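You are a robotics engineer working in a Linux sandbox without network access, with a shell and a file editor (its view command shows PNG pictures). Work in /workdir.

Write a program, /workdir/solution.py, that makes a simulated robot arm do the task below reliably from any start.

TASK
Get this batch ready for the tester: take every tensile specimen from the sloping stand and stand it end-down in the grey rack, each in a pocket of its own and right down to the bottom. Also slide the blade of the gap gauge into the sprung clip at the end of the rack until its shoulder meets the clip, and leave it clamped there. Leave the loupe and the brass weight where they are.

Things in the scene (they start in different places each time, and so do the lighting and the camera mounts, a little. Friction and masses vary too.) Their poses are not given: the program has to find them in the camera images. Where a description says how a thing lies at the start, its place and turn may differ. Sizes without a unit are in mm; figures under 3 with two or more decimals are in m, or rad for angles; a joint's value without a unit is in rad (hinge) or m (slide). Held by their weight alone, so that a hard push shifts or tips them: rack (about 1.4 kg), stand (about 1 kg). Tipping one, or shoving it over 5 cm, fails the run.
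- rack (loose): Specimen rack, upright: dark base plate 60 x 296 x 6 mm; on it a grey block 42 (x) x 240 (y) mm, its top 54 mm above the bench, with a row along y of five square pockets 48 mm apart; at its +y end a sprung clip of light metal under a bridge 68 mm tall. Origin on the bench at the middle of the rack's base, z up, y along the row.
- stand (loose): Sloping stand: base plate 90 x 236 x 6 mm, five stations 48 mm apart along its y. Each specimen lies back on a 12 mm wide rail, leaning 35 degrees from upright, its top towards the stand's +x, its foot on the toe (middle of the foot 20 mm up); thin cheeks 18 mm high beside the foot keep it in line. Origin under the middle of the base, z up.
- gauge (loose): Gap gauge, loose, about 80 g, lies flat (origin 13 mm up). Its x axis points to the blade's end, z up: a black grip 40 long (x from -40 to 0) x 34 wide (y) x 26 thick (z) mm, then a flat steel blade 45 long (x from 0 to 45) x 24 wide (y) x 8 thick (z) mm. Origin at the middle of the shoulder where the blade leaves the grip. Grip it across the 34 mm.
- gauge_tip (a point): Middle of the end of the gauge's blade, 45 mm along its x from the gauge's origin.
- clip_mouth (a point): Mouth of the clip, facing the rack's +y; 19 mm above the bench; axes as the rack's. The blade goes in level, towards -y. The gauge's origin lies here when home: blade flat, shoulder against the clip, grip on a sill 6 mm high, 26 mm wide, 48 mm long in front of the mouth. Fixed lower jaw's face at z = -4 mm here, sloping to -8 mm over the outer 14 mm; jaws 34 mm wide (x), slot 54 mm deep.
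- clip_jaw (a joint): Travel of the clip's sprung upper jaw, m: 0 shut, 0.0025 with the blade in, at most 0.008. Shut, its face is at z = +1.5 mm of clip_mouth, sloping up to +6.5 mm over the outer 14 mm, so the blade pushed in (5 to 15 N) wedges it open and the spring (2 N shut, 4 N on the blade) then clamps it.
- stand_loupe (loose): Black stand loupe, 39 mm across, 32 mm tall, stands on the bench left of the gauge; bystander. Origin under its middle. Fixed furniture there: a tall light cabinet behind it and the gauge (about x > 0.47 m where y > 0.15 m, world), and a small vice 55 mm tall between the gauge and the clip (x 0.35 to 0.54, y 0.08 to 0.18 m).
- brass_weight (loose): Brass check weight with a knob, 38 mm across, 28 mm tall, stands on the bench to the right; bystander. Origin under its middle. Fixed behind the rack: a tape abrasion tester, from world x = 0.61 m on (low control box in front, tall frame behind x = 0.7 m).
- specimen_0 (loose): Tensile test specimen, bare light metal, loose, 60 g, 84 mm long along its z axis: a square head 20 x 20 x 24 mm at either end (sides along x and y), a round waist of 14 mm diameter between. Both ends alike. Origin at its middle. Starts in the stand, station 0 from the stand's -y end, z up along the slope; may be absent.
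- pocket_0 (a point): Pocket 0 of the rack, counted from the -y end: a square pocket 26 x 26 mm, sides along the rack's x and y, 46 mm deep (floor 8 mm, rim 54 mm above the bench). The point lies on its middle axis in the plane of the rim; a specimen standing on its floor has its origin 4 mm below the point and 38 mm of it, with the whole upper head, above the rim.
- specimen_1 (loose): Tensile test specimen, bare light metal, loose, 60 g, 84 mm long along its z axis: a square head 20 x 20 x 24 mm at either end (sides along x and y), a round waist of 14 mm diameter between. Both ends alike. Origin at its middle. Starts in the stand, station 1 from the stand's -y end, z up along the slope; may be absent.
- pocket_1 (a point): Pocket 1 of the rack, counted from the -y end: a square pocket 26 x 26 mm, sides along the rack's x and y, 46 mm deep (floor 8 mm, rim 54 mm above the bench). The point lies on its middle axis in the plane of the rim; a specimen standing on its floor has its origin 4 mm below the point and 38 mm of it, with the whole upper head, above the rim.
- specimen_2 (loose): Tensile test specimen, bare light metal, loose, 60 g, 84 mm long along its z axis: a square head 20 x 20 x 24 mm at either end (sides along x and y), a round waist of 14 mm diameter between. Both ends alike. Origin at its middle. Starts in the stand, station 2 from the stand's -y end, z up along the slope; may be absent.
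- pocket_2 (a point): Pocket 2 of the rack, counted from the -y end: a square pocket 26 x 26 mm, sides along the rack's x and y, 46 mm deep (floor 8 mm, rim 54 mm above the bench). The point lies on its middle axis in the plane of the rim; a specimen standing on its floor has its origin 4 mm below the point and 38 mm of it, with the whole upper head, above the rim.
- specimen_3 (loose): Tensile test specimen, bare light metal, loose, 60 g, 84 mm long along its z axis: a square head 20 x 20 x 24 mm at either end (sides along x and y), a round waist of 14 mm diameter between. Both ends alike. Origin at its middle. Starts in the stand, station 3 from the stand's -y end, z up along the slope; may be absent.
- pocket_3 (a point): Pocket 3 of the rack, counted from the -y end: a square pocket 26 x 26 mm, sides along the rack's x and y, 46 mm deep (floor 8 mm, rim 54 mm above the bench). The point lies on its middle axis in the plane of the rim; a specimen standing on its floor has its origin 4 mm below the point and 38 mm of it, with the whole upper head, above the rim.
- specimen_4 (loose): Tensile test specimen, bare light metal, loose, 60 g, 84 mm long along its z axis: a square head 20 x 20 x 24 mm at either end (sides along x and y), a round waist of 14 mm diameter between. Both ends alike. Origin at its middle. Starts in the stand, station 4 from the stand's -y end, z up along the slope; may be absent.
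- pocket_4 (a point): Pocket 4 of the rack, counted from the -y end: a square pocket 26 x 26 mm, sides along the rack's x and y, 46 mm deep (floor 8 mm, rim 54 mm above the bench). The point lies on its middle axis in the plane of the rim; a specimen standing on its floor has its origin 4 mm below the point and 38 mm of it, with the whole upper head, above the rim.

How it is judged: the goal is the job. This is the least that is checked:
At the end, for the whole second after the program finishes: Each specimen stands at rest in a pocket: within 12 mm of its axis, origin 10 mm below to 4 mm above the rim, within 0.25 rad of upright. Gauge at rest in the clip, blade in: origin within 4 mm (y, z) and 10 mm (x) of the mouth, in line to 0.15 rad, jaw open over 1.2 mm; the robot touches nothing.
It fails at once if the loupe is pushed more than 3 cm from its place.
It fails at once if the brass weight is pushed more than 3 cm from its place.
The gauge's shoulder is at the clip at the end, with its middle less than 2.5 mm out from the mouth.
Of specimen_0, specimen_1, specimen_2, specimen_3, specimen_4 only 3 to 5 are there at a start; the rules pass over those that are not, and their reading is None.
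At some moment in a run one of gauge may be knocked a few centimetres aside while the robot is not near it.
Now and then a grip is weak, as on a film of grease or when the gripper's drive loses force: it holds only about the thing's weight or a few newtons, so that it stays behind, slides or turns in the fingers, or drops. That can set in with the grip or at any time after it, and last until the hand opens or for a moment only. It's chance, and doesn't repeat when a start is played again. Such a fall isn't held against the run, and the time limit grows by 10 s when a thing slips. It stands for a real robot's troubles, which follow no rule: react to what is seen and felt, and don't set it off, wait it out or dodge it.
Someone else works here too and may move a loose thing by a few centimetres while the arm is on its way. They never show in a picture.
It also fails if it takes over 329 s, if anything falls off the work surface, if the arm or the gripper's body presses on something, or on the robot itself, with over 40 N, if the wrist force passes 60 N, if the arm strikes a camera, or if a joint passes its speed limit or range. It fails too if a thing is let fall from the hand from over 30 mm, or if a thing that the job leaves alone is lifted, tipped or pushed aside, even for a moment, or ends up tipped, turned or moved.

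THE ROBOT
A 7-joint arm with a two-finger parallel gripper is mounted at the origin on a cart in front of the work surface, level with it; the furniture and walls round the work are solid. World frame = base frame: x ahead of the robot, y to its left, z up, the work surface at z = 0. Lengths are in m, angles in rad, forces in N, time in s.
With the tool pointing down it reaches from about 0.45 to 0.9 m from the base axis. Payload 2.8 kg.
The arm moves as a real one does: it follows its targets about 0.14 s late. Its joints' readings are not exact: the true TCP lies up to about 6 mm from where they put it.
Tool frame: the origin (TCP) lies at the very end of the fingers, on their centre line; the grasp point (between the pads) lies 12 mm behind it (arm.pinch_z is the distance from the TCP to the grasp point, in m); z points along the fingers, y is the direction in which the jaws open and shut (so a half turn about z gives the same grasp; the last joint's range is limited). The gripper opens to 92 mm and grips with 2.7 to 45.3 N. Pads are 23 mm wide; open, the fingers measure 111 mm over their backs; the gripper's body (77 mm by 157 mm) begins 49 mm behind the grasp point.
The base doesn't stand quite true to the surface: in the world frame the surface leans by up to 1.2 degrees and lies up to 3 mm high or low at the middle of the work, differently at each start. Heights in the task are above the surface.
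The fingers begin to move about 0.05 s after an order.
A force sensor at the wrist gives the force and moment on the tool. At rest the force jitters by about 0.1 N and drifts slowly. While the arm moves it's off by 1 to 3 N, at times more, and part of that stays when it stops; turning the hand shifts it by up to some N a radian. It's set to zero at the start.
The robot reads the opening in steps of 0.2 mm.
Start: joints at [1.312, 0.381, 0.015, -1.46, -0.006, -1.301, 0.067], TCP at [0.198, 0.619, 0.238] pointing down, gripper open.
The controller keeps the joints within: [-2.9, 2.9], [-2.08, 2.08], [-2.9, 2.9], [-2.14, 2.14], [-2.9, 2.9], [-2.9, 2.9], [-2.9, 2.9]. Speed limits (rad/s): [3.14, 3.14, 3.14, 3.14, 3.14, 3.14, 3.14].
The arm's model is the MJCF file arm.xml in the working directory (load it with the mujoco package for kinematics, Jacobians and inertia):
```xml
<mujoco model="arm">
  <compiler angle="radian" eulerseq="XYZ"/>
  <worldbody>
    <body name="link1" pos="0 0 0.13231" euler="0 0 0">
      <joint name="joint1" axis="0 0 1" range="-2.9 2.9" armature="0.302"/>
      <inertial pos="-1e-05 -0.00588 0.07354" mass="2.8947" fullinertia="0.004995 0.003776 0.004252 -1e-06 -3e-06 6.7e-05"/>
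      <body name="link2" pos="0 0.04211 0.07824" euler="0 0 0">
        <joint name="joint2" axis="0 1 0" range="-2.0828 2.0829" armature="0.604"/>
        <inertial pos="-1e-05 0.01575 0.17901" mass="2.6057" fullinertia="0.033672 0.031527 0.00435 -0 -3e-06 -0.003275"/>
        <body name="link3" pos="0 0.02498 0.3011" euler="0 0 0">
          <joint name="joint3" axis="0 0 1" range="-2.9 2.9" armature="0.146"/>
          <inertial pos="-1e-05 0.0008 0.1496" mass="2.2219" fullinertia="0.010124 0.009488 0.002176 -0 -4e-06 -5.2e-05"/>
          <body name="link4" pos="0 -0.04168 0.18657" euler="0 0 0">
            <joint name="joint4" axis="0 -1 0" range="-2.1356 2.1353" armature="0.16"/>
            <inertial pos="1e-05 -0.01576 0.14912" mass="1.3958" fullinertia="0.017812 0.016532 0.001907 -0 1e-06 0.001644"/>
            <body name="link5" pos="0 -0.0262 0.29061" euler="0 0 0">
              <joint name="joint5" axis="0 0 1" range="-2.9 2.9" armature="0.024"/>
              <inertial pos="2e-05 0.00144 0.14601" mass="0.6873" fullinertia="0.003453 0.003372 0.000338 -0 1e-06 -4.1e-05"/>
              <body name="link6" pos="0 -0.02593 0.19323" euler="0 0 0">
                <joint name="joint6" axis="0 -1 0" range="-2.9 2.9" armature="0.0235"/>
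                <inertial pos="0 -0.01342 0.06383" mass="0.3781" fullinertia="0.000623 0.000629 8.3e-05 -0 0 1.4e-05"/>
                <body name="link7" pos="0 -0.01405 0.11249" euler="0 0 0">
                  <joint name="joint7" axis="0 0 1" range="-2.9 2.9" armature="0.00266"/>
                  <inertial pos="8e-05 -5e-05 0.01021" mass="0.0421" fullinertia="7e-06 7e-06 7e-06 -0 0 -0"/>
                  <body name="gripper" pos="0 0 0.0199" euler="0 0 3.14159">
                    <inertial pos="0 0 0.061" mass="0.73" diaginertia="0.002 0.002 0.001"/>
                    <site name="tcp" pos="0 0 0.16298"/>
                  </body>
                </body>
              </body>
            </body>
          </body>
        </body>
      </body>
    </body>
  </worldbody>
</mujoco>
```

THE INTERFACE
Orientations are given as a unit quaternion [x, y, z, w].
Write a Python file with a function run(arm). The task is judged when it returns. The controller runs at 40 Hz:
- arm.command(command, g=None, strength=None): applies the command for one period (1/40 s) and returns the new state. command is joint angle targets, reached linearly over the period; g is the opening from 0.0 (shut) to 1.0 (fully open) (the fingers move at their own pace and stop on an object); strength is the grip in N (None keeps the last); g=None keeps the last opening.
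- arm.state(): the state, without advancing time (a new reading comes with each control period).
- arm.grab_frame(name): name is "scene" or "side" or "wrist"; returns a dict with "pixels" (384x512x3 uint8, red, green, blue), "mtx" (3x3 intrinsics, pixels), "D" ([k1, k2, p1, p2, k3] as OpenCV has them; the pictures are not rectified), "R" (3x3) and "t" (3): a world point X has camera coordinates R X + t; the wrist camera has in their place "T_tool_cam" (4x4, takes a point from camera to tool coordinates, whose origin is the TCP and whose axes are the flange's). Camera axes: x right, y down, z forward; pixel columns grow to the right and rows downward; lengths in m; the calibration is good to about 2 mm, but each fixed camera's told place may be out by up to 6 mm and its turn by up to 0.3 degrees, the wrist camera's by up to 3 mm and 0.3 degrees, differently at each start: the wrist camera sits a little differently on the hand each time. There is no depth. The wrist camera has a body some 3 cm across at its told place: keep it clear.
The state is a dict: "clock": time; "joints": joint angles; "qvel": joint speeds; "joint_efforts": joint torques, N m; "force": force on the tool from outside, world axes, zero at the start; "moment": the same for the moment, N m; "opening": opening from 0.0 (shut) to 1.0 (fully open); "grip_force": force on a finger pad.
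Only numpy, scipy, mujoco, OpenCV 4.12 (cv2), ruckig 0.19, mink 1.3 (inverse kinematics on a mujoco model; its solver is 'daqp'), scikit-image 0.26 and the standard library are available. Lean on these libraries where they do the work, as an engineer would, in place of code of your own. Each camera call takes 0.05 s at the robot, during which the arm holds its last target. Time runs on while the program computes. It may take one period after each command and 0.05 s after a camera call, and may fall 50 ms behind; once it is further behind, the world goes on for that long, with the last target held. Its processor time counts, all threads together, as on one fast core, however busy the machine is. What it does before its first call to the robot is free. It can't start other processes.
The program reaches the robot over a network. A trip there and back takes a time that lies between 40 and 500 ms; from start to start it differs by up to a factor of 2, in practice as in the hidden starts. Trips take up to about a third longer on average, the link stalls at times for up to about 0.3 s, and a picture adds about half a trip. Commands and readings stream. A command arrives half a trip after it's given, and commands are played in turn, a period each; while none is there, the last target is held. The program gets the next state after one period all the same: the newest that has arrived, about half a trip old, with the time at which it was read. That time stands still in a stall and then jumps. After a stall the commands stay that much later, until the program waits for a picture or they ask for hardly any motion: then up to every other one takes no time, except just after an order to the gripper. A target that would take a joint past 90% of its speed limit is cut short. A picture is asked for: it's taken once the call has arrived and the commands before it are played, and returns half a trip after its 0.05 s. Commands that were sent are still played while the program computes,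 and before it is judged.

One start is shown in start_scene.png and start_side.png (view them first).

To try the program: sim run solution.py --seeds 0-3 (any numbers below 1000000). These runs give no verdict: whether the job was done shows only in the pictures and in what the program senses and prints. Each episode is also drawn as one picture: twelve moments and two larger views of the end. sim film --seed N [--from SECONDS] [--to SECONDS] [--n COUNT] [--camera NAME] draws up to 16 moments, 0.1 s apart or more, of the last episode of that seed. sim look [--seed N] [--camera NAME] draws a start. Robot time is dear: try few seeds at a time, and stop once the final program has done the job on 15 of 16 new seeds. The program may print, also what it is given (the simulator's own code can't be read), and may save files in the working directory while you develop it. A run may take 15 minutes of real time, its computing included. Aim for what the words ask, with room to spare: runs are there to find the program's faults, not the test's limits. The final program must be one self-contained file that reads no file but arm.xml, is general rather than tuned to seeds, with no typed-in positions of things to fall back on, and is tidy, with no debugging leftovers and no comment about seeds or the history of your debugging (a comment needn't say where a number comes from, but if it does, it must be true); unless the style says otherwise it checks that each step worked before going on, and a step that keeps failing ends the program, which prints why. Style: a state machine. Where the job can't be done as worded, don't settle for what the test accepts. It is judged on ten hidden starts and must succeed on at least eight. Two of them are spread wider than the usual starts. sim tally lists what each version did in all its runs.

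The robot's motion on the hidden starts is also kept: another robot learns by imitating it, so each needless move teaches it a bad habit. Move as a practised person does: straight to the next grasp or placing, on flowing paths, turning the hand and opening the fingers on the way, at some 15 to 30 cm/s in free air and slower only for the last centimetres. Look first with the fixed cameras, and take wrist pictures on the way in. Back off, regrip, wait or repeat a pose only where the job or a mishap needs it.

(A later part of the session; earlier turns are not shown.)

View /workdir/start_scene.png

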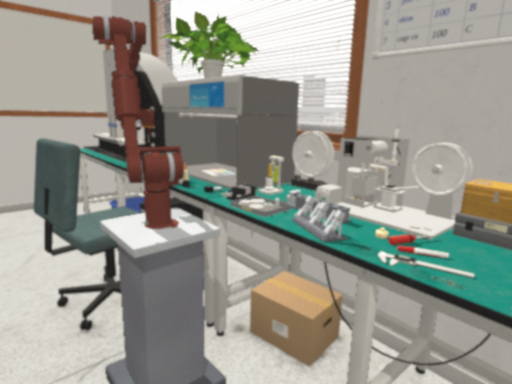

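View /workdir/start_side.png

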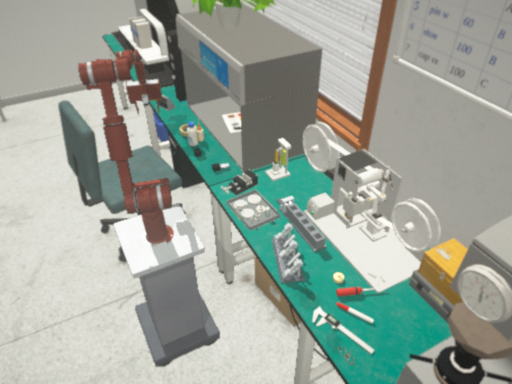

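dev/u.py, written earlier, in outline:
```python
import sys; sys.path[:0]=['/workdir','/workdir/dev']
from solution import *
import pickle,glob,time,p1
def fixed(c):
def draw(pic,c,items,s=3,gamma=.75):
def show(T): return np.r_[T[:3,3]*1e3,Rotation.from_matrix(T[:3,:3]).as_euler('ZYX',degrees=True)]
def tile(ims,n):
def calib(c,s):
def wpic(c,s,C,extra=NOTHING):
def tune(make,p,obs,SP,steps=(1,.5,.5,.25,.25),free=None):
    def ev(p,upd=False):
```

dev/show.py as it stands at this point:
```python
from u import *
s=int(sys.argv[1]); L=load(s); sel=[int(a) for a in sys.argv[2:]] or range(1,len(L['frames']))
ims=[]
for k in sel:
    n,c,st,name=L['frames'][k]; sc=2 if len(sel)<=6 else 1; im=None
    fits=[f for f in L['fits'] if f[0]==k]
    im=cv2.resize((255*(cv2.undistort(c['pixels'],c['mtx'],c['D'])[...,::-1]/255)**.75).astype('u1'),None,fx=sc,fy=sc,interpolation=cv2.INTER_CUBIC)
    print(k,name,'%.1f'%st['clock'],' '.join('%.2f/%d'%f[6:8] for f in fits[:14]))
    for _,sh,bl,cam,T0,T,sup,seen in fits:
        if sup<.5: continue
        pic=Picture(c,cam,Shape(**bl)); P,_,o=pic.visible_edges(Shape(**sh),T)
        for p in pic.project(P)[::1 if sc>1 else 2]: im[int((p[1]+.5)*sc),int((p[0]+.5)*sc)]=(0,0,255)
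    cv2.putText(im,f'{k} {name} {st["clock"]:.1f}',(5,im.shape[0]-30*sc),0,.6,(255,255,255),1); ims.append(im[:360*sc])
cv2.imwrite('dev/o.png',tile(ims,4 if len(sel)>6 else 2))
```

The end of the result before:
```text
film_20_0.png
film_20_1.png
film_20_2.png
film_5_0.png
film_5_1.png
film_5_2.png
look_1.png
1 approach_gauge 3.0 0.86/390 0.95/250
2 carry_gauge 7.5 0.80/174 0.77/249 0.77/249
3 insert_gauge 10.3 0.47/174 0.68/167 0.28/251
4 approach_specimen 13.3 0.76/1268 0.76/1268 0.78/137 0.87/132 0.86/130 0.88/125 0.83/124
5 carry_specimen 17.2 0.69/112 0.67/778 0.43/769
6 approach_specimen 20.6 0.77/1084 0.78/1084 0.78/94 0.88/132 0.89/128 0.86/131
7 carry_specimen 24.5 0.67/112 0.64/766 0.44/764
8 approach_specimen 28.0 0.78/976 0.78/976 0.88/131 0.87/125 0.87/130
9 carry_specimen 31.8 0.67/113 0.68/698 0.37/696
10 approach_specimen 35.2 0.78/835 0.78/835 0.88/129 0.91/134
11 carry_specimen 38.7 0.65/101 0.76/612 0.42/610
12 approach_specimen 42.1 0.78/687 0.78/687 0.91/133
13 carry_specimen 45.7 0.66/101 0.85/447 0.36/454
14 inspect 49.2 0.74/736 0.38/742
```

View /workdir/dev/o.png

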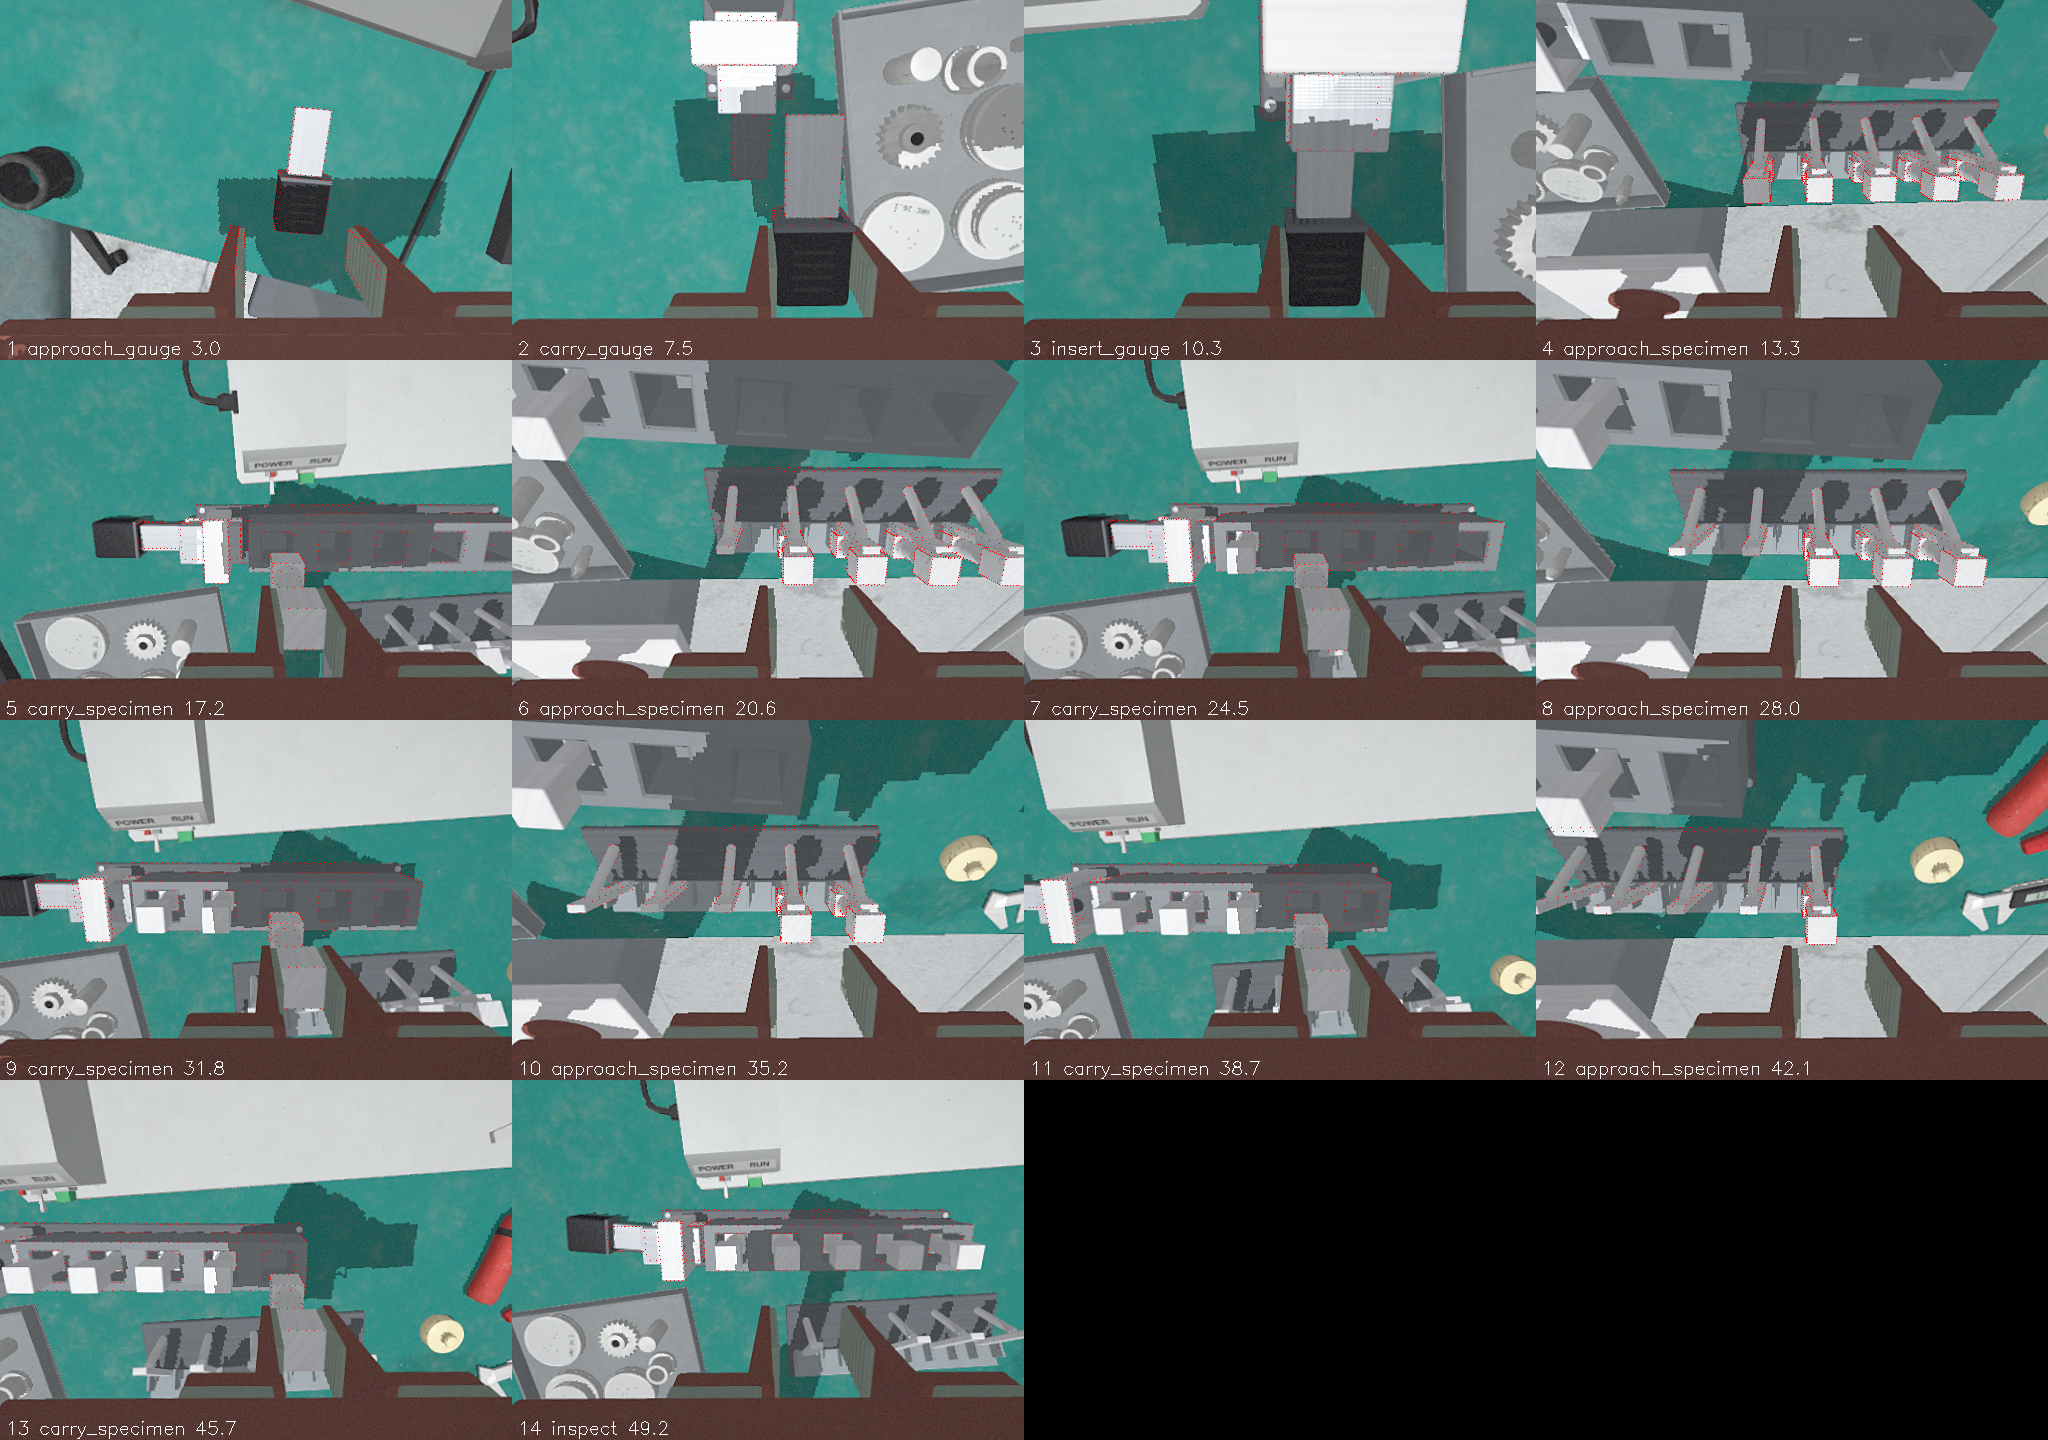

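```bash
cd /workdir; cat > dev/tr.py <<'E'
from u import *
L=load(sys.argv[1]); t0,t1=map(float,sys.argv[2:4]); n=int(sys.argv[4]) if len(sys.argv)>4 else 3
for q,g,s,name in L['ticks'][::n]:
    if t0<=s['clock']<=t1: print('%.2f'%s['clock'],name[:12],(p1.fk(q)[:3,3]*1e3).round(1),(p1.fk(s['joints'])[:3,3]*1e3).round(1),s['force'].round(1),s['moment'].round(2),'%.1f %.1f'%(s['opening']*92,s['grip_force']))
E
python dev/tr.py 0 7.5 11; echo; python dev/tr.py 1 4 12 3;  python dev/show.py 1
```

View /workdir/pics/film_20_1.png

```text
7.62 insert_gauge [544.6 -36.6  94. ] [544.4 -35.6  94.2] [ -1.1 -15.3  -0.8] [-0.55  0.03 -0.14] 34.0 35.0
7.69 insert_gauge [545.  -36.5  93.3] [544.5 -35.9  94.1] [ -1.  -15.2  -0.7] [-0.54  0.05 -0.14] 34.0 35.0
7.77 insert_gauge [546.5 -35.8  90.8] [544.5 -36.1  94.1] [ -1.1 -15.3  -0.7] [-0.54  0.05 -0.14] 34.0 35.0
7.84 insert_gauge [549.5 -34.4  85.6] [544.7 -36.3  93.9] [ -1.  -15.3  -0.6] [-0.55  0.04 -0.15] 34.0 35.0
7.92 insert_gauge [553.9 -32.4  77.8] [545.2 -36.3  93.1] [ -1.3 -14.5  -0. ] [-0.55  0.05 -0.13] 34.0 35.0
7.98 insert_gauge [559.1 -30.   68.7] [546.1 -36.3  91.2] [ -1.9 -15.7  -0.4] [-0.56  0.04 -0.14] 34.0 35.0
8.07 insert_gauge [564.6 -27.6  59.2] [548.  -35.3  86.2] [ -2.  -14.7  -0.4] [-0.56  0.08 -0.13] 34.0 35.0
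8.13 insert_gauge [569.6 -25.3  49.9] [551.9 -33.8  80.1] [ -1.8 -15.8  -0.4] [-0.55  0.04 -0.14] 34.0 35.0
8.22 insert_gauge [573.5 -23.7  41.4] [557.5 -31.4  70.6] [ -2.  -14.8  -0.1] [-0.54  0.04 -0.14] 34.0 35.0
8.29 insert_gauge [575.9 -23.   33.9] [562.8 -28.9  61.3] [ -0.2 -15.3  -1.2] [-0.54  0.04 -0.13] 34.0 35.0
8.35 insert_gauge [576.8 -23.1  27.5] [567.1 -26.9  54.1] [ -2.1 -16.6   0.1] [-0.54  0.05 -0.14] 34.0 35.0
8.43 insert_gauge [576.9 -24.1  22.3] [572.8 -24.7  44.4] [ -1.6 -15.9  -0.6] [-0.52  0.01 -0.14] 34.0 35.0
8.51 insert_gauge [576.8 -26.   18.8] [575.2 -23.5  36.6] [ -1.3 -14.   -0.8] [-0.53  0.03 -0.16] 34.0 35.0
8.59 insert_gauge [576.6 -28.8  17.1] [576.7 -23.3  29.3] [ -1.1 -15.4  -1.4] [-0.54  0.04 -0.15] 34.0 35.0
8.67 insert_gauge [576.3 -32.3  16.5] [578.  -23.3  24.5] [ -1.1 -15.7  -1.4] [-0.52  0.05 -0.14] 34.0 35.0
8.74 insert_gauge [576.  -36.   16.5] [578.9 -24.4  21.3] [ -0.3 -15.2  -0.4] [-0.52  0.02 -0.14] 34.0 35.0
8.81 insert_gauge [575.7 -39.7  16.5] [578.7 -26.5  19.3] [ -0.8 -15.1  -1.2] [-0.53  0.04 -0.14] 34.0 35.0
8.89 insert_gauge [575.4 -43.5  16.5] [577.9 -30.1  17.8] [ -1.4 -15.8  -0.8] [-0.52  0.05 -0.14] 34.0 35.0
8.97 insert_gauge [575.1 -47.2  16.6] [577.2 -33.9  17.3] [ -1.6 -16.1   0.2] [-0.53  0.05 -0.15] 34.0 35.0
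9.04 insert_gauge [574.8 -50.9  16.6] [576.6 -37.8  17.2] [ -1.4 -15.3   1.7] [-0.5   0.06 -0.16] 34.0 35.0
9.11 insert_gauge [574.5 -54.7  16.6] [576.  -41.1  17.2] [ -1.6 -13.9   2.2] [-0.16  0.08 -0.15] 34.0 35.0
9.18 insert_gauge [574.2 -58.4  16.6] [575.8 -43.7  17.2] [ -0.9 -12.    3.5] [ 0.2   0.09 -0.16] 34.0 35.0
9.27 insert_gauge [573.9 -62.1  16.5] [575.5 -47.3  17.3] [ -0.3 -11.1   4.3] [ 0.42  0.08 -0.15] 34.0 35.0
9.34 insert_gauge [573.6 -65.9  16.5] [575.3 -50.9  17.2] [ -0.4 -10.6   4.9] [ 0.47  0.07 -0.16] 34.0 35.0
9.42 insert_gauge [573.3 -69.6  16.5] [575.  -55.1  17.2] [ -0.8 -11.8   5.8] [ 0.31  0.08 -0.14] 34.0 35.0
9.45 insert_gauge [573.  -73.3  16.5] [574.8 -56.8  17.2] [ -0.7 -11.5   5.7] [ 0.33  0.08 -0.13] 34.0 35.0
9.56 insert_gauge [572.7 -76.6  16.5] [574.2 -62.5  17.1] [ -0.4 -11.7   4.7] [ 0.33  0.09 -0.14] 34.0 35.0
9.63 insert_gauge [572.5 -79.   16.5] [573.8 -66.3  17.1] [ -0.  -12.8   4.9] [ 0.2   0.08 -0.14] 34.0 35.0
9.71 insert_gauge [572.4 -80.3  16.5] [573.5 -69.2  17. ] [ -0.9 -11.4   4.1] [ 0.36  0.07 -0.14] 34.0 35.0
9.79 insert_gauge [572.3 -80.8  16.5] [573.1 -72.8  17. ] [ -1.  -11.4   5.9] [ 0.32  0.07 -0.15] 34.0 35.0
9.85 insert_gauge [572.3 -80.8  16.5] [572.8 -75.2  16.9] [ -0.7 -11.6   6.7] [ 0.33  0.08 -0.15] 34.0 35.0
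9.93 insert_gauge [572.3 -80.8  16.5] [572.5 -77.6  16.9] [ -0.7 -11.5   6.3] [ 0.3   0.09 -0.15] 34.0 35.0
10.02 insert_gauge [572.3 -80.8  16.5] [572.3 -79.2  16.9] [ -1.  -11.4   6.5] [ 0.33  0.08 -0.14] 34.0 35.0
10.35 insert_gauge [572.3 -80.8  16.5] [572.2 -79.8  16.9] [ -0.7 -11.4   6.7] [ 0.38  0.09 -0.14] 34.0 35.0
10.43 insert_gauge [572.3 -80.8  16.5] [572.2 -79.8  16.9] [ -0.6 -11.4   6.8] [ 0.38  0.08 -0.14] 34.0 35.0
10.50 insert_gauge [572.3 -80.8  16.5] [572.4 -80.2  16.7] [ -0.8 -15.3   1.8] [-0.53  0.05 -0.14] 35.0 0.0
10.58 approach_spe [572.3 -80.8  16.5] [572.2 -82.9  15.8] [ -1.2 -15.6   0.4] [-0.56  0.05 -0.15] 42.4 0.0
10.66 approach_spe [572.3 -80.8  17.6] [571.5 -84.1  15.5] [ -0.8 -15.9   0.4] [-0.56  0.05 -0.15] 43.7 0.0
10.73 approach_spe [572.3 -80.8  21.6] [571.1 -84.2  15.4] [ -1.  -15.6   0.1] [-0.55  0.06 -0.14] 43.9 0.0
10.80 approach_spe [572.3 -80.8  29.9] [570.9 -83.8  15.4] [ -1.4 -15.9   0.3] [-0.56  0.03 -0.16] 43.9 0.0
10.88 approach_spe [572.3 -80.8  42. ] [570.3 -83.8  15.5] [ -0.7 -15.4   0. ] [-0.54 -0.01 -0.14] 43.9 0.0
10.94 approach_spe [572.3 -80.8  56.5] [569.1 -83.9  17.1] [ -0.9 -15.9  -1. ] [-0.55  0.04 -0.14] 43.9 0.0

4.04 grasp_gauge [360.1 315.4  10.8] [360.8 315.5  21.4] [-6.1  0.6 -0.2] [-0.01  0.03 -0.03] 50.1 0.0
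4.10 grasp_gauge [360.1 315.4  10.2] [360.6 315.5  17.5] [-6.2 -0.  -0.4] [-0.01  0.04 -0.02] 50.1 0.0
4.17 grasp_gauge [360.1 315.4  10.1] [360.4 315.6  14. ] [-5.8 -0.2  0. ] [-0.03  0.03 -0.02] 50.1 0.0
4.27 grasp_gauge [360.1 315.4  10.1] [360.3 315.7  11.6] [-5.6 -0.3  0. ] [-0.01  0.04 -0.01] 50.1 0.0
4.34 grasp_gauge [360.1 315.4  10.1] [360.2 315.8  10.7] [-5.8 -0.2  0.1] [-0.01  0.02 -0.03] 50.1 0.0
4.41 grasp_gauge [360.1 315.4  10.1] [360.1 315.8  10.4] [-6.1 -0.1  0.3] [-0.01  0.03 -0.03] 48.1 0.0
4.47 grasp_gauge [360.1 315.4  10.1] [360.2 315.8  10.3] [-6.  -0.1  0.1] [-0.01  0.03 -0.03] 36.0 0.0
4.57 grasp_gauge [360.1 315.4  10.1] [360.2 315.7  10.3] [-6.1 -0.   0.3] [ 0.02  0.05 -0.01] 34.0 35.0
4.64 carry_gauge [360.1 315.4  10.1] [360.2 315.7  10.3] [-6.2 -0.1  0.6] [ 0.03  0.07 -0.03] 34.0 35.0
4.71 carry_gauge [360.1 315.4  10.5] [360.2 315.7  10.3] [-6.2 -0.2  0.8] [ 0.02  0.08 -0.01] 34.0 35.0
4.79 carry_gauge [360.1 315.4  12.7] [360.2 315.7  10.3] [-6.3  0.   1.1] [ 0.04  0.08 -0.03] 34.0 35.0
4.87 carry_gauge [360.1 315.1  18.2] [360.2 315.7  10.3] [-6.1 -0.   1. ] [ 0.03  0.07 -0.02] 34.0 35.0
4.92 carry_gauge [360.1 313.9  28.5] [360.2 315.7  10.3] [-6.2  0.1  1. ] [ 0.05  0.05 -0.01] 34.0 35.0
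5.01 carry_gauge [360.1 311.4  43.3] [359.3 314.8  10.6] [-6.5 -0.2 -1.2] [-0.01  0.05 -0.02] 34.0 35.0
5.08 carry_gauge [360.1 307.5  61. ] [357.9 313.4  14. ] [-6.5  0.4 -1.3] [-0.01  0.04 -0.03] 34.0 35.0
5.17 carry_gauge [360.5 302.2  79.4] [357.2 312.2  23.3] [-6.3 -0.6 -1.1] [ 0.01  0.05 -0.02] 34.0 35.0
5.24 carry_gauge [362.3 294.7  95.3] [357.7 310.9  36.6] [-5.2  1.5 -2.4] [ 0.02  0.02 -0.03] 34.0 35.0
5.32 carry_gauge [366.3 284.  106.6] [357.9 307.9  52.9] [-7.1 -0.3 -0.5] [ 0.01  0.04 -0.01] 34.0 35.0
5.39 carry_gauge [372.5 270.  113.3] [358.6 303.5  70.5] [-7.4 -0.2 -2.1] [ 0.03  0.05 -0.03] 34.0 35.0
5.47 carry_gauge [380.  254.  117.1] [360.3 297.   86.8] [-6.6  0.3 -0.2] [ 0.04  0.06 -0.02] 34.0 35.0
5.54 carry_gauge [388.  237.4 120. ] [363.8 287.6  99.6] [-5.3  0.3  1. ] [ 0.04  0.06 -0.02] 34.0 35.0
5.62 carry_gauge [396.  220.7 122.9] [369.1 275.  108.3] [-7.2  1.9 -0.7] [ 0.02  0.07 -0.03] 34.0 35.0
5.69 carry_gauge [404.  204.  125.8] [376.1 260.5 114.3] [-7.5  0.3 -1.7] [ 0.01  0.05 -0.03] 34.0 35.0
5.77 carry_gauge [412.1 187.4 128.5] [384.4 245.  118.6] [-7.1  1.9 -1. ] [ 0.01  0.04 -0.04] 34.0 35.0
5.83 carry_gauge [420.3 170.8 130.7] [391.  232.4 121.2] [-8.1  1.7 -1. ] [ 0.    0.05 -0.04] 34.0 35.0
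5.92 carry_gauge [428.9 154.7 131.4] [400.7 212.  124.5] [-8.8  2.7 -1.8] [-0.01  0.04 -0.06] 34.0 35.0
5.99 carry_gauge [438.1 139.1 129.9] [407.9 194.9 126.4] [-9.5  0.4 -0.6] [ 0.    0.06 -0.06] 34.0 35.0
6.07 carry_gauge [447.9 123.9 126.5] [414.3 177.4 128.1] [-7.2  0.8  1.7] [-0.    0.04 -0.06] 34.0 35.0
6.14 carry_gauge [458.  109.1 122. ] [422.5 161.2 129.7] [-7.5  4.   0.4] [-0.    0.06 -0.09] 34.0 35.0
6.21 carry_gauge [468.1  94.2 117.3] [430.6 147.4 129.8] [-8.7  4.   0.5] [-0.    0.05 -0.08] 34.0 35.0
6.29 carry_gauge [478.2  79.4 112.6] [441.  130.4 127.2] [-7.3  3.  -0.6] [-0.01  0.05 -0.1 ] 34.0 35.0
6.35 carry_gauge [488.4  64.5 107.9] [448.6 118.8 124.4] [-9.4  4.2 -1.3] [ 0.01  0.04 -0.1 ] 34.0 35.0
6.44 carry_gauge [498.3  50.  103.3] [460.8 100.7 119.1] [-7.5  5.1 -0.7] [ 0.01  0.05 -0.11] 34.0 35.0
6.52 carry_gauge [507.1  37.1  99.2] [470.9  86.  114.5] [-8.6  4.4 -0.7] [ 0.    0.04 -0.13] 34.0 35.0
6.59 carry_gauge [513.6  27.6  96.3] [481.   71.3 109.8] [-9.1  5.6 -1. ] [ 0.01  0.03 -0.12] 34.0 35.0
6.67 carry_gauge [517.1  22.5  94.6] [490.9  56.9 105.2] [-8.9  4.8  0. ] [ 0.01  0.05 -0.14] 34.0 35.0
6.74 carry_gauge [518.2  20.8  94.1] [500.4  43.  101. ] [-8.   4.7  0.6] [-0.    0.04 -0.13] 34.0 35.0
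6.82 carry_gauge [518.4  20.6  94. ] [508.5  30.   97.8] [-7.5  6.4 -3. ] [-0.04  0.01 -0.14] 34.0 35.0
6.88 carry_gauge [518.4  20.6  94. ] [512.3  22.5  95.8] [-7.   6.2 -1.2] [-0.05  0.04 -0.16] 34.0 35.0
6.97 carry_gauge [518.4  20.6  94. ] [515.2  19.4  94.6] [-8.2  6.8 -0.2] [-0.04  0.04 -0.14] 34.0 35.0
7.31 insert_gauge [518.4  20.6  94. ] [517.6  21.9  94.1] [-7.8  6.8 -0.5] [ 0.03  0.06 -0.14] 34.0 35.0
7.38 insert_gauge [518.5  20.7  93.6] [517.1  21.5  94.1] [-8.   6.9 -0.6] [ 0.01  0.06 -0.15] 34.0 35.0
7.46 insert_gauge [519.2  21.5  91.8] [517.3  21.2  94. ] [-7.5  6.8 -0.3] [ 0.02  0.05 -0.16] 34.0 35.0
7.53 insert_gauge [520.9  23.5  87.5] [517.6  20.9  94. ] [-7.9  6.9 -0.8] [ 0.02  0.06 -0.15] 34.0 35.0
7.61 insert_gauge [523.7  26.7  80.3] [518.1  20.9  93.6] [-7.9  7.  -0.7] [ 0.01  0.06 -0.15] 34.0 35.0
7.67 insert_gauge [527.1  30.7  71.4] [518.8  20.8  92.4] [-7.7  6.1 -0.4] [ 0.    0.07 -0.16] 34.0 35.0
7.75 insert_gauge [530.8  35.   61.7] [520.4  21.3  89.1] [-8.2  5.9  0.6] [-0.01  0.06 -0.15] 34.0 35.0
7.83 insert_gauge [534.5  39.2  52.1] [522.9  22.5  83.2] [-8.6  8.   1.1] [-0.    0.06 -0.16] 34.0 35.0
7.91 insert_gauge [537.7  42.8  43. ] [526.2  26.8  74.2] [-8.1  6.4  0.5] [-0.    0.05 -0.15] 34.0 35.0
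7.98 insert_gauge [539.9  45.1  34.8] [529.6  32.3  64.9] [-8.2  7.1  0.5] [ 0.01  0.05 -0.15] 34.0 35.0
8.06 insert_gauge [541.1  46.   27.7] [533.1  37.8  55.4] [-8.7  8.8 -0.7] [ 0.02  0.04 -0.15] 34.0 35.0
8.13 insert_gauge [541.5  45.6  21.8] [536.5  42.4  46.2] [-7.2  7.4 -0.8] [ 0.04  0.04 -0.14] 34.0 35.0
8.21 insert_gauge [541.6  44.2  17.3] [540.   45.3  37.7] [-6.9  8.4 -2.2] [ 0.06 -0.03 -0.15] 34.0 35.0
8.28 insert_gauge [541.7  41.9  14.6] [541.3  46.6  30.3] [-8.5  7.7 -0.5] [ 0.04  0.06 -0.14] 34.0 35.0
8.34 insert_gauge [542.   38.8  13.5] [542.1  46.7  25.7] [-7.7  6.5 -1.1] [ 0.04  0.06 -0.15] 34.0 35.0
8.43 insert_gauge [542.2  35.1  13.3] [543.7  46.4  20.2] [-7.5  7.6 -0.6] [ 0.05  0.05 -0.17] 34.0 35.0
8.51 insert_gauge [542.5  31.4  13.3] [543.8  44.4  17. ] [-7.5  7.2 -1. ] [ 0.04  0.05 -0.15] 34.0 35.0
8.58 insert_gauge [542.8  27.7  13.4] [543.4  41.3  15. ] [-7.6  7.7 -1.1] [ 0.05  0.05 -0.15] 34.0 35.0
8.65 insert_gauge [543.   23.9  13.5] [543.2  38.1  14.2] [-8.   7.4 -0.8] [ 0.03  0.05 -0.17] 34.0 35.0
8.72 insert_gauge [543.3  20.2  13.5] [543.2  34.1  13.9] [-7.6  7.  -1. ] [ 0.03  0.05 -0.15] 34.0 35.0
8.81 insert_gauge [543.6  16.4  13.6] [543.3  29.7  13.8] [-7.2  6.9 -0.8] [ 0.02  0.05 -0.14] 34.0 35.0
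8.88 insert_gauge [543.9  12.7  13.6] [543.4  26.2  13.7] [-8.1  9.2 -0.7] [ 0.59  0.14 -0.18] 34.0 35.0
8.95 insert_gauge [544.1   9.   13.6] [543.6  23.2  13.7] [-8.3 10.4 -0.2] [ 0.78  0.16 -0.17] 34.0 35.0
9.03 insert_gauge [544.4   5.2  13.6] [543.8  19.6  13.8] [-7.9 11.   0.5] [ 1.02  0.17 -0.18] 34.0 35.0
9.10 insert_gauge [544.7   1.5  13.7] [543.9  16.6  13.8] [-8.  11.1  1.2] [ 1.01  0.18 -0.17] 34.0 35.0
9.18 insert_gauge [545.   -2.2  13.7] [544.1  12.5  13.7] [-7.5 11.   2.6] [ 0.91  0.19 -0.15] 34.0 35.0
9.25 insert_gauge [545.2  -5.8  13.7] [544.2   8.7  13.7] [-7.3 11.5  4. ] [ 0.95  0.18 -0.16] 34.0 35.0
9.33 insert_gauge [545.4  -8.8  13.7] [544.3   4.3  13.7] [-8.  11.4  4.6] [ 1.01  0.2  -0.17] 34.0 35.0
9.41 insert_gauge [545.6 -10.7  13.7] [544.4   0.3  13.7] [-8.  11.8  3.7] [ 0.98  0.19 -0.17] 34.0 35.0
9.48 insert_gauge [545.6 -11.6  13.7] [544.6  -3.5  13.7] [-7.9 11.6  4. ] [ 0.98  0.18 -0.16] 34.0 35.0
9.55 insert_gauge [545.7 -11.8  13.7] [544.7  -6.4  13.7] [-7.5 11.6  4.6] [ 0.96  0.17 -0.15] 34.0 35.0
9.63 insert_gauge [545.7 -11.9  13.8] [545.   -9.1  13.7] [-7.9 11.   4.4] [ 0.93  0.16 -0.14] 34.0 35.0
9.71 insert_gauge [545.7 -11.9  13.8] [545.1 -10.5  13.7] [-7.6 11.3  4.7] [ 0.94  0.17 -0.15] 34.0 35.0
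9.78 insert_gauge [545.7 -11.9  13.8] [545.1 -11.   13.7] [-7.8 11.3  4.7] [ 0.98  0.16 -0.15] 34.0 35.0
10.12 insert_gauge [545.7 -11.9  13.8] [545.2 -11.6  13.7] [-7.8 11.4  4.2] [ 1.02  0.17 -0.12] 34.0 35.0
10.19 insert_gauge [545.7 -11.9  13.8] [545.3 -11.7  13.7] [-7.7 11.5  4.2] [ 0.99  0.17 -0.13] 34.0 35.0
10.28 insert_gauge [545.7 -11.9  13.8] [545.7 -13.8  13.4] [-7.2  6.   0.5] [-0.    0.04 -0.14] 39.0 0.0
10.35 approach_spe [545.7 -11.9  14. ] [545.8 -16.8  13.3] [-7.3  6.8  0.2] [ 0.02  0.04 -0.15] 42.9 0.0
10.43 approach_spe [545.7 -11.9  15.8] [545.5 -18.4  13.4] [-7.6  7.   0.3] [ 0.01  0.05 -0.15] 43.7 0.0
10.50 approach_spe [545.7 -11.9  21.1] [545.2 -18.3  13.4] [-7.5  7.2  0.1] [ 0.02  0.06 -0.14] 43.9 0.0
10.57 approach_spe [545.7 -11.9  30.8] [545.2 -18.3  13.4] [-7.6  7.2  0.1] [ 0.03  0.04 -0.14] 43.9 0.0
10.65 approach_spe [545.7 -11.9  44. ] [545.  -18.3  13.8] [-7.4  7.1 -0.7] [ 0.03  0.04 -0.14] 43.9 0.0
10.72 approach_spe [545.7 -11.9  58.8] [544.3 -18.3  17.9] [-8.   6.8 -1. ] [ 0.01  0.05 -0.15] 43.9 0.0
10.79 approach_spe [545.7 -11.9  73.7] [543.9 -17.3  25.3] [-8.2  8.3 -0.7] [ 0.02  0.04 -0.16] 43.9 0.0
10.88 approach_spe [545.5 -13.   87.9] [544.1 -15.8  38.7] [-8.3  7.1  0.3] [ 0.02  0.05 -0.14] 43.9 0.0
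10.95 approach_spe [545.  -17.4 100. ] [544.8 -14.7  52.8] [-6.8  8.1  1.4] [ 0.02  0.04 -0.15] 43.9 0.0
11.01 approach_spe [543.9 -26.6 108.7] [545.2 -13.9  64.3] [-8.3  6.7 -0.1] [ 0.03  0.04 -0.15] 43.9 0.0
11.10 approach_spe [542.3 -40.6 114.2] [545.5 -13.   81.9] [-8.2  7.4  0.9] [ 0.07  0.04 -0.15] 43.9 0.0
11.18 approach_spe [540.3 -57.4 117.7] [545.4 -16.   94.6] [-8.4  7.3  0.7] [ 0.07  0.05 -0.14] 42.2 0.0
11.25 approach_spe [538.3 -75.  120.7] [545.1 -23.2 104.5] [-6.4  8.   1.4] [ 0.07  0.01 -0.15] 35.8 0.0
11.32 approach_spe [536.2 -92.7 123.7] [543.7 -35.  112.2] [-8.5  9.   0.7] [ 0.04  0.04 -0.15] 34.4 0.0
11.40 approach_spe [ 534.1 -110.3  126.7] [542.4 -50.2 117.6] [-6.7  6.  -1.6] [ 0.03  0.01 -0.13] 34.0 0.0
11.47 approach_spe [ 532.1 -127.9  129.7] [540.4 -66.7 121.1] [-7.2  5.7 -1. ] [ 0.01 -0.02 -0.13] 34.0 0.0
11.53 approach_spe [ 530.  -145.5  132.7] [538.8 -80.2 123.6] [-7.8  3.8  0.7] [-0.   -0.03 -0.12] 34.0 0.0
11.62 approach_spe [ 528.  -163.2  135.7] [ 536.3 -101.8  127.3] [-8.2  4.2  1. ] [-0.01 -0.05 -0.12] 34.0 0.0
11.70 approach_spe [ 525.9 -180.8  138.7] [ 534.3 -119.5  130.2] [-8.3  4.5 -0.8] [-0.01 -0.08 -0.11] 34.0 0.0
11.78 approach_spe [ 523.8 -198.4  141.7] [ 532.3 -137.1  133.2] [-7.   4.3  1.4] [-0.   -0.09 -0.09] 34.0 0.0
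11.85 approach_spe [ 521.8 -216.1  144.7] [ 530.3 -154.8  136.2] [-8.5  3.8  3.2] [-0.02 -0.12 -0.08] 34.0 0.0
11.93 approach_spe [ 519.7 -233.7  147.7] [ 528.2 -172.4  139.2] [-6.1  3.3  2.9] [-0.01 -0.14 -0.07] 34.0 0.0
12.00 approach_spe [ 517.6 -251.3  150.7] [ 526.2 -190.1  142.1] [-4.7  1.3  0.6] [-0.01 -0.15 -0.07] 34.0 0.0
1 approach_gauge 2.9 0.88/397 1.00/191
2 carry_gauge 7.2 0.86/172 0.85/265 0.66/265
3 insert_gauge 10.0 0.54/171 0.21/200 0.13/201
4 approach_specimen 12.9 0.67/1267 0.68/1267 0.79/132 0.27/131 0.77/130 0.87/136 0.86/125
5 carry_specimen 16.9 0.73/107 0.83/808 0.41/803
6 approach_specimen 20.6 0.72/959 0.72/959 0.74/101 0.80/129 0.88/135
7 carry_specimen 24.1 0.72/104 0.81/720 0.41/718
8 approach_specimen 27.6 0.73/835 0.73/835 0.75/132 0.88/135
9 carry_specimen 31.1 0.82/114 0.84/632 0.42/631
10 approach_specimen 34.7 0.80/685 0.80/685 0.89/135
11 carry_specimen 38.3 0.77/105 0.90/467 0.90/467
12 inspect 41.8 0.80/749 0.37/747
```

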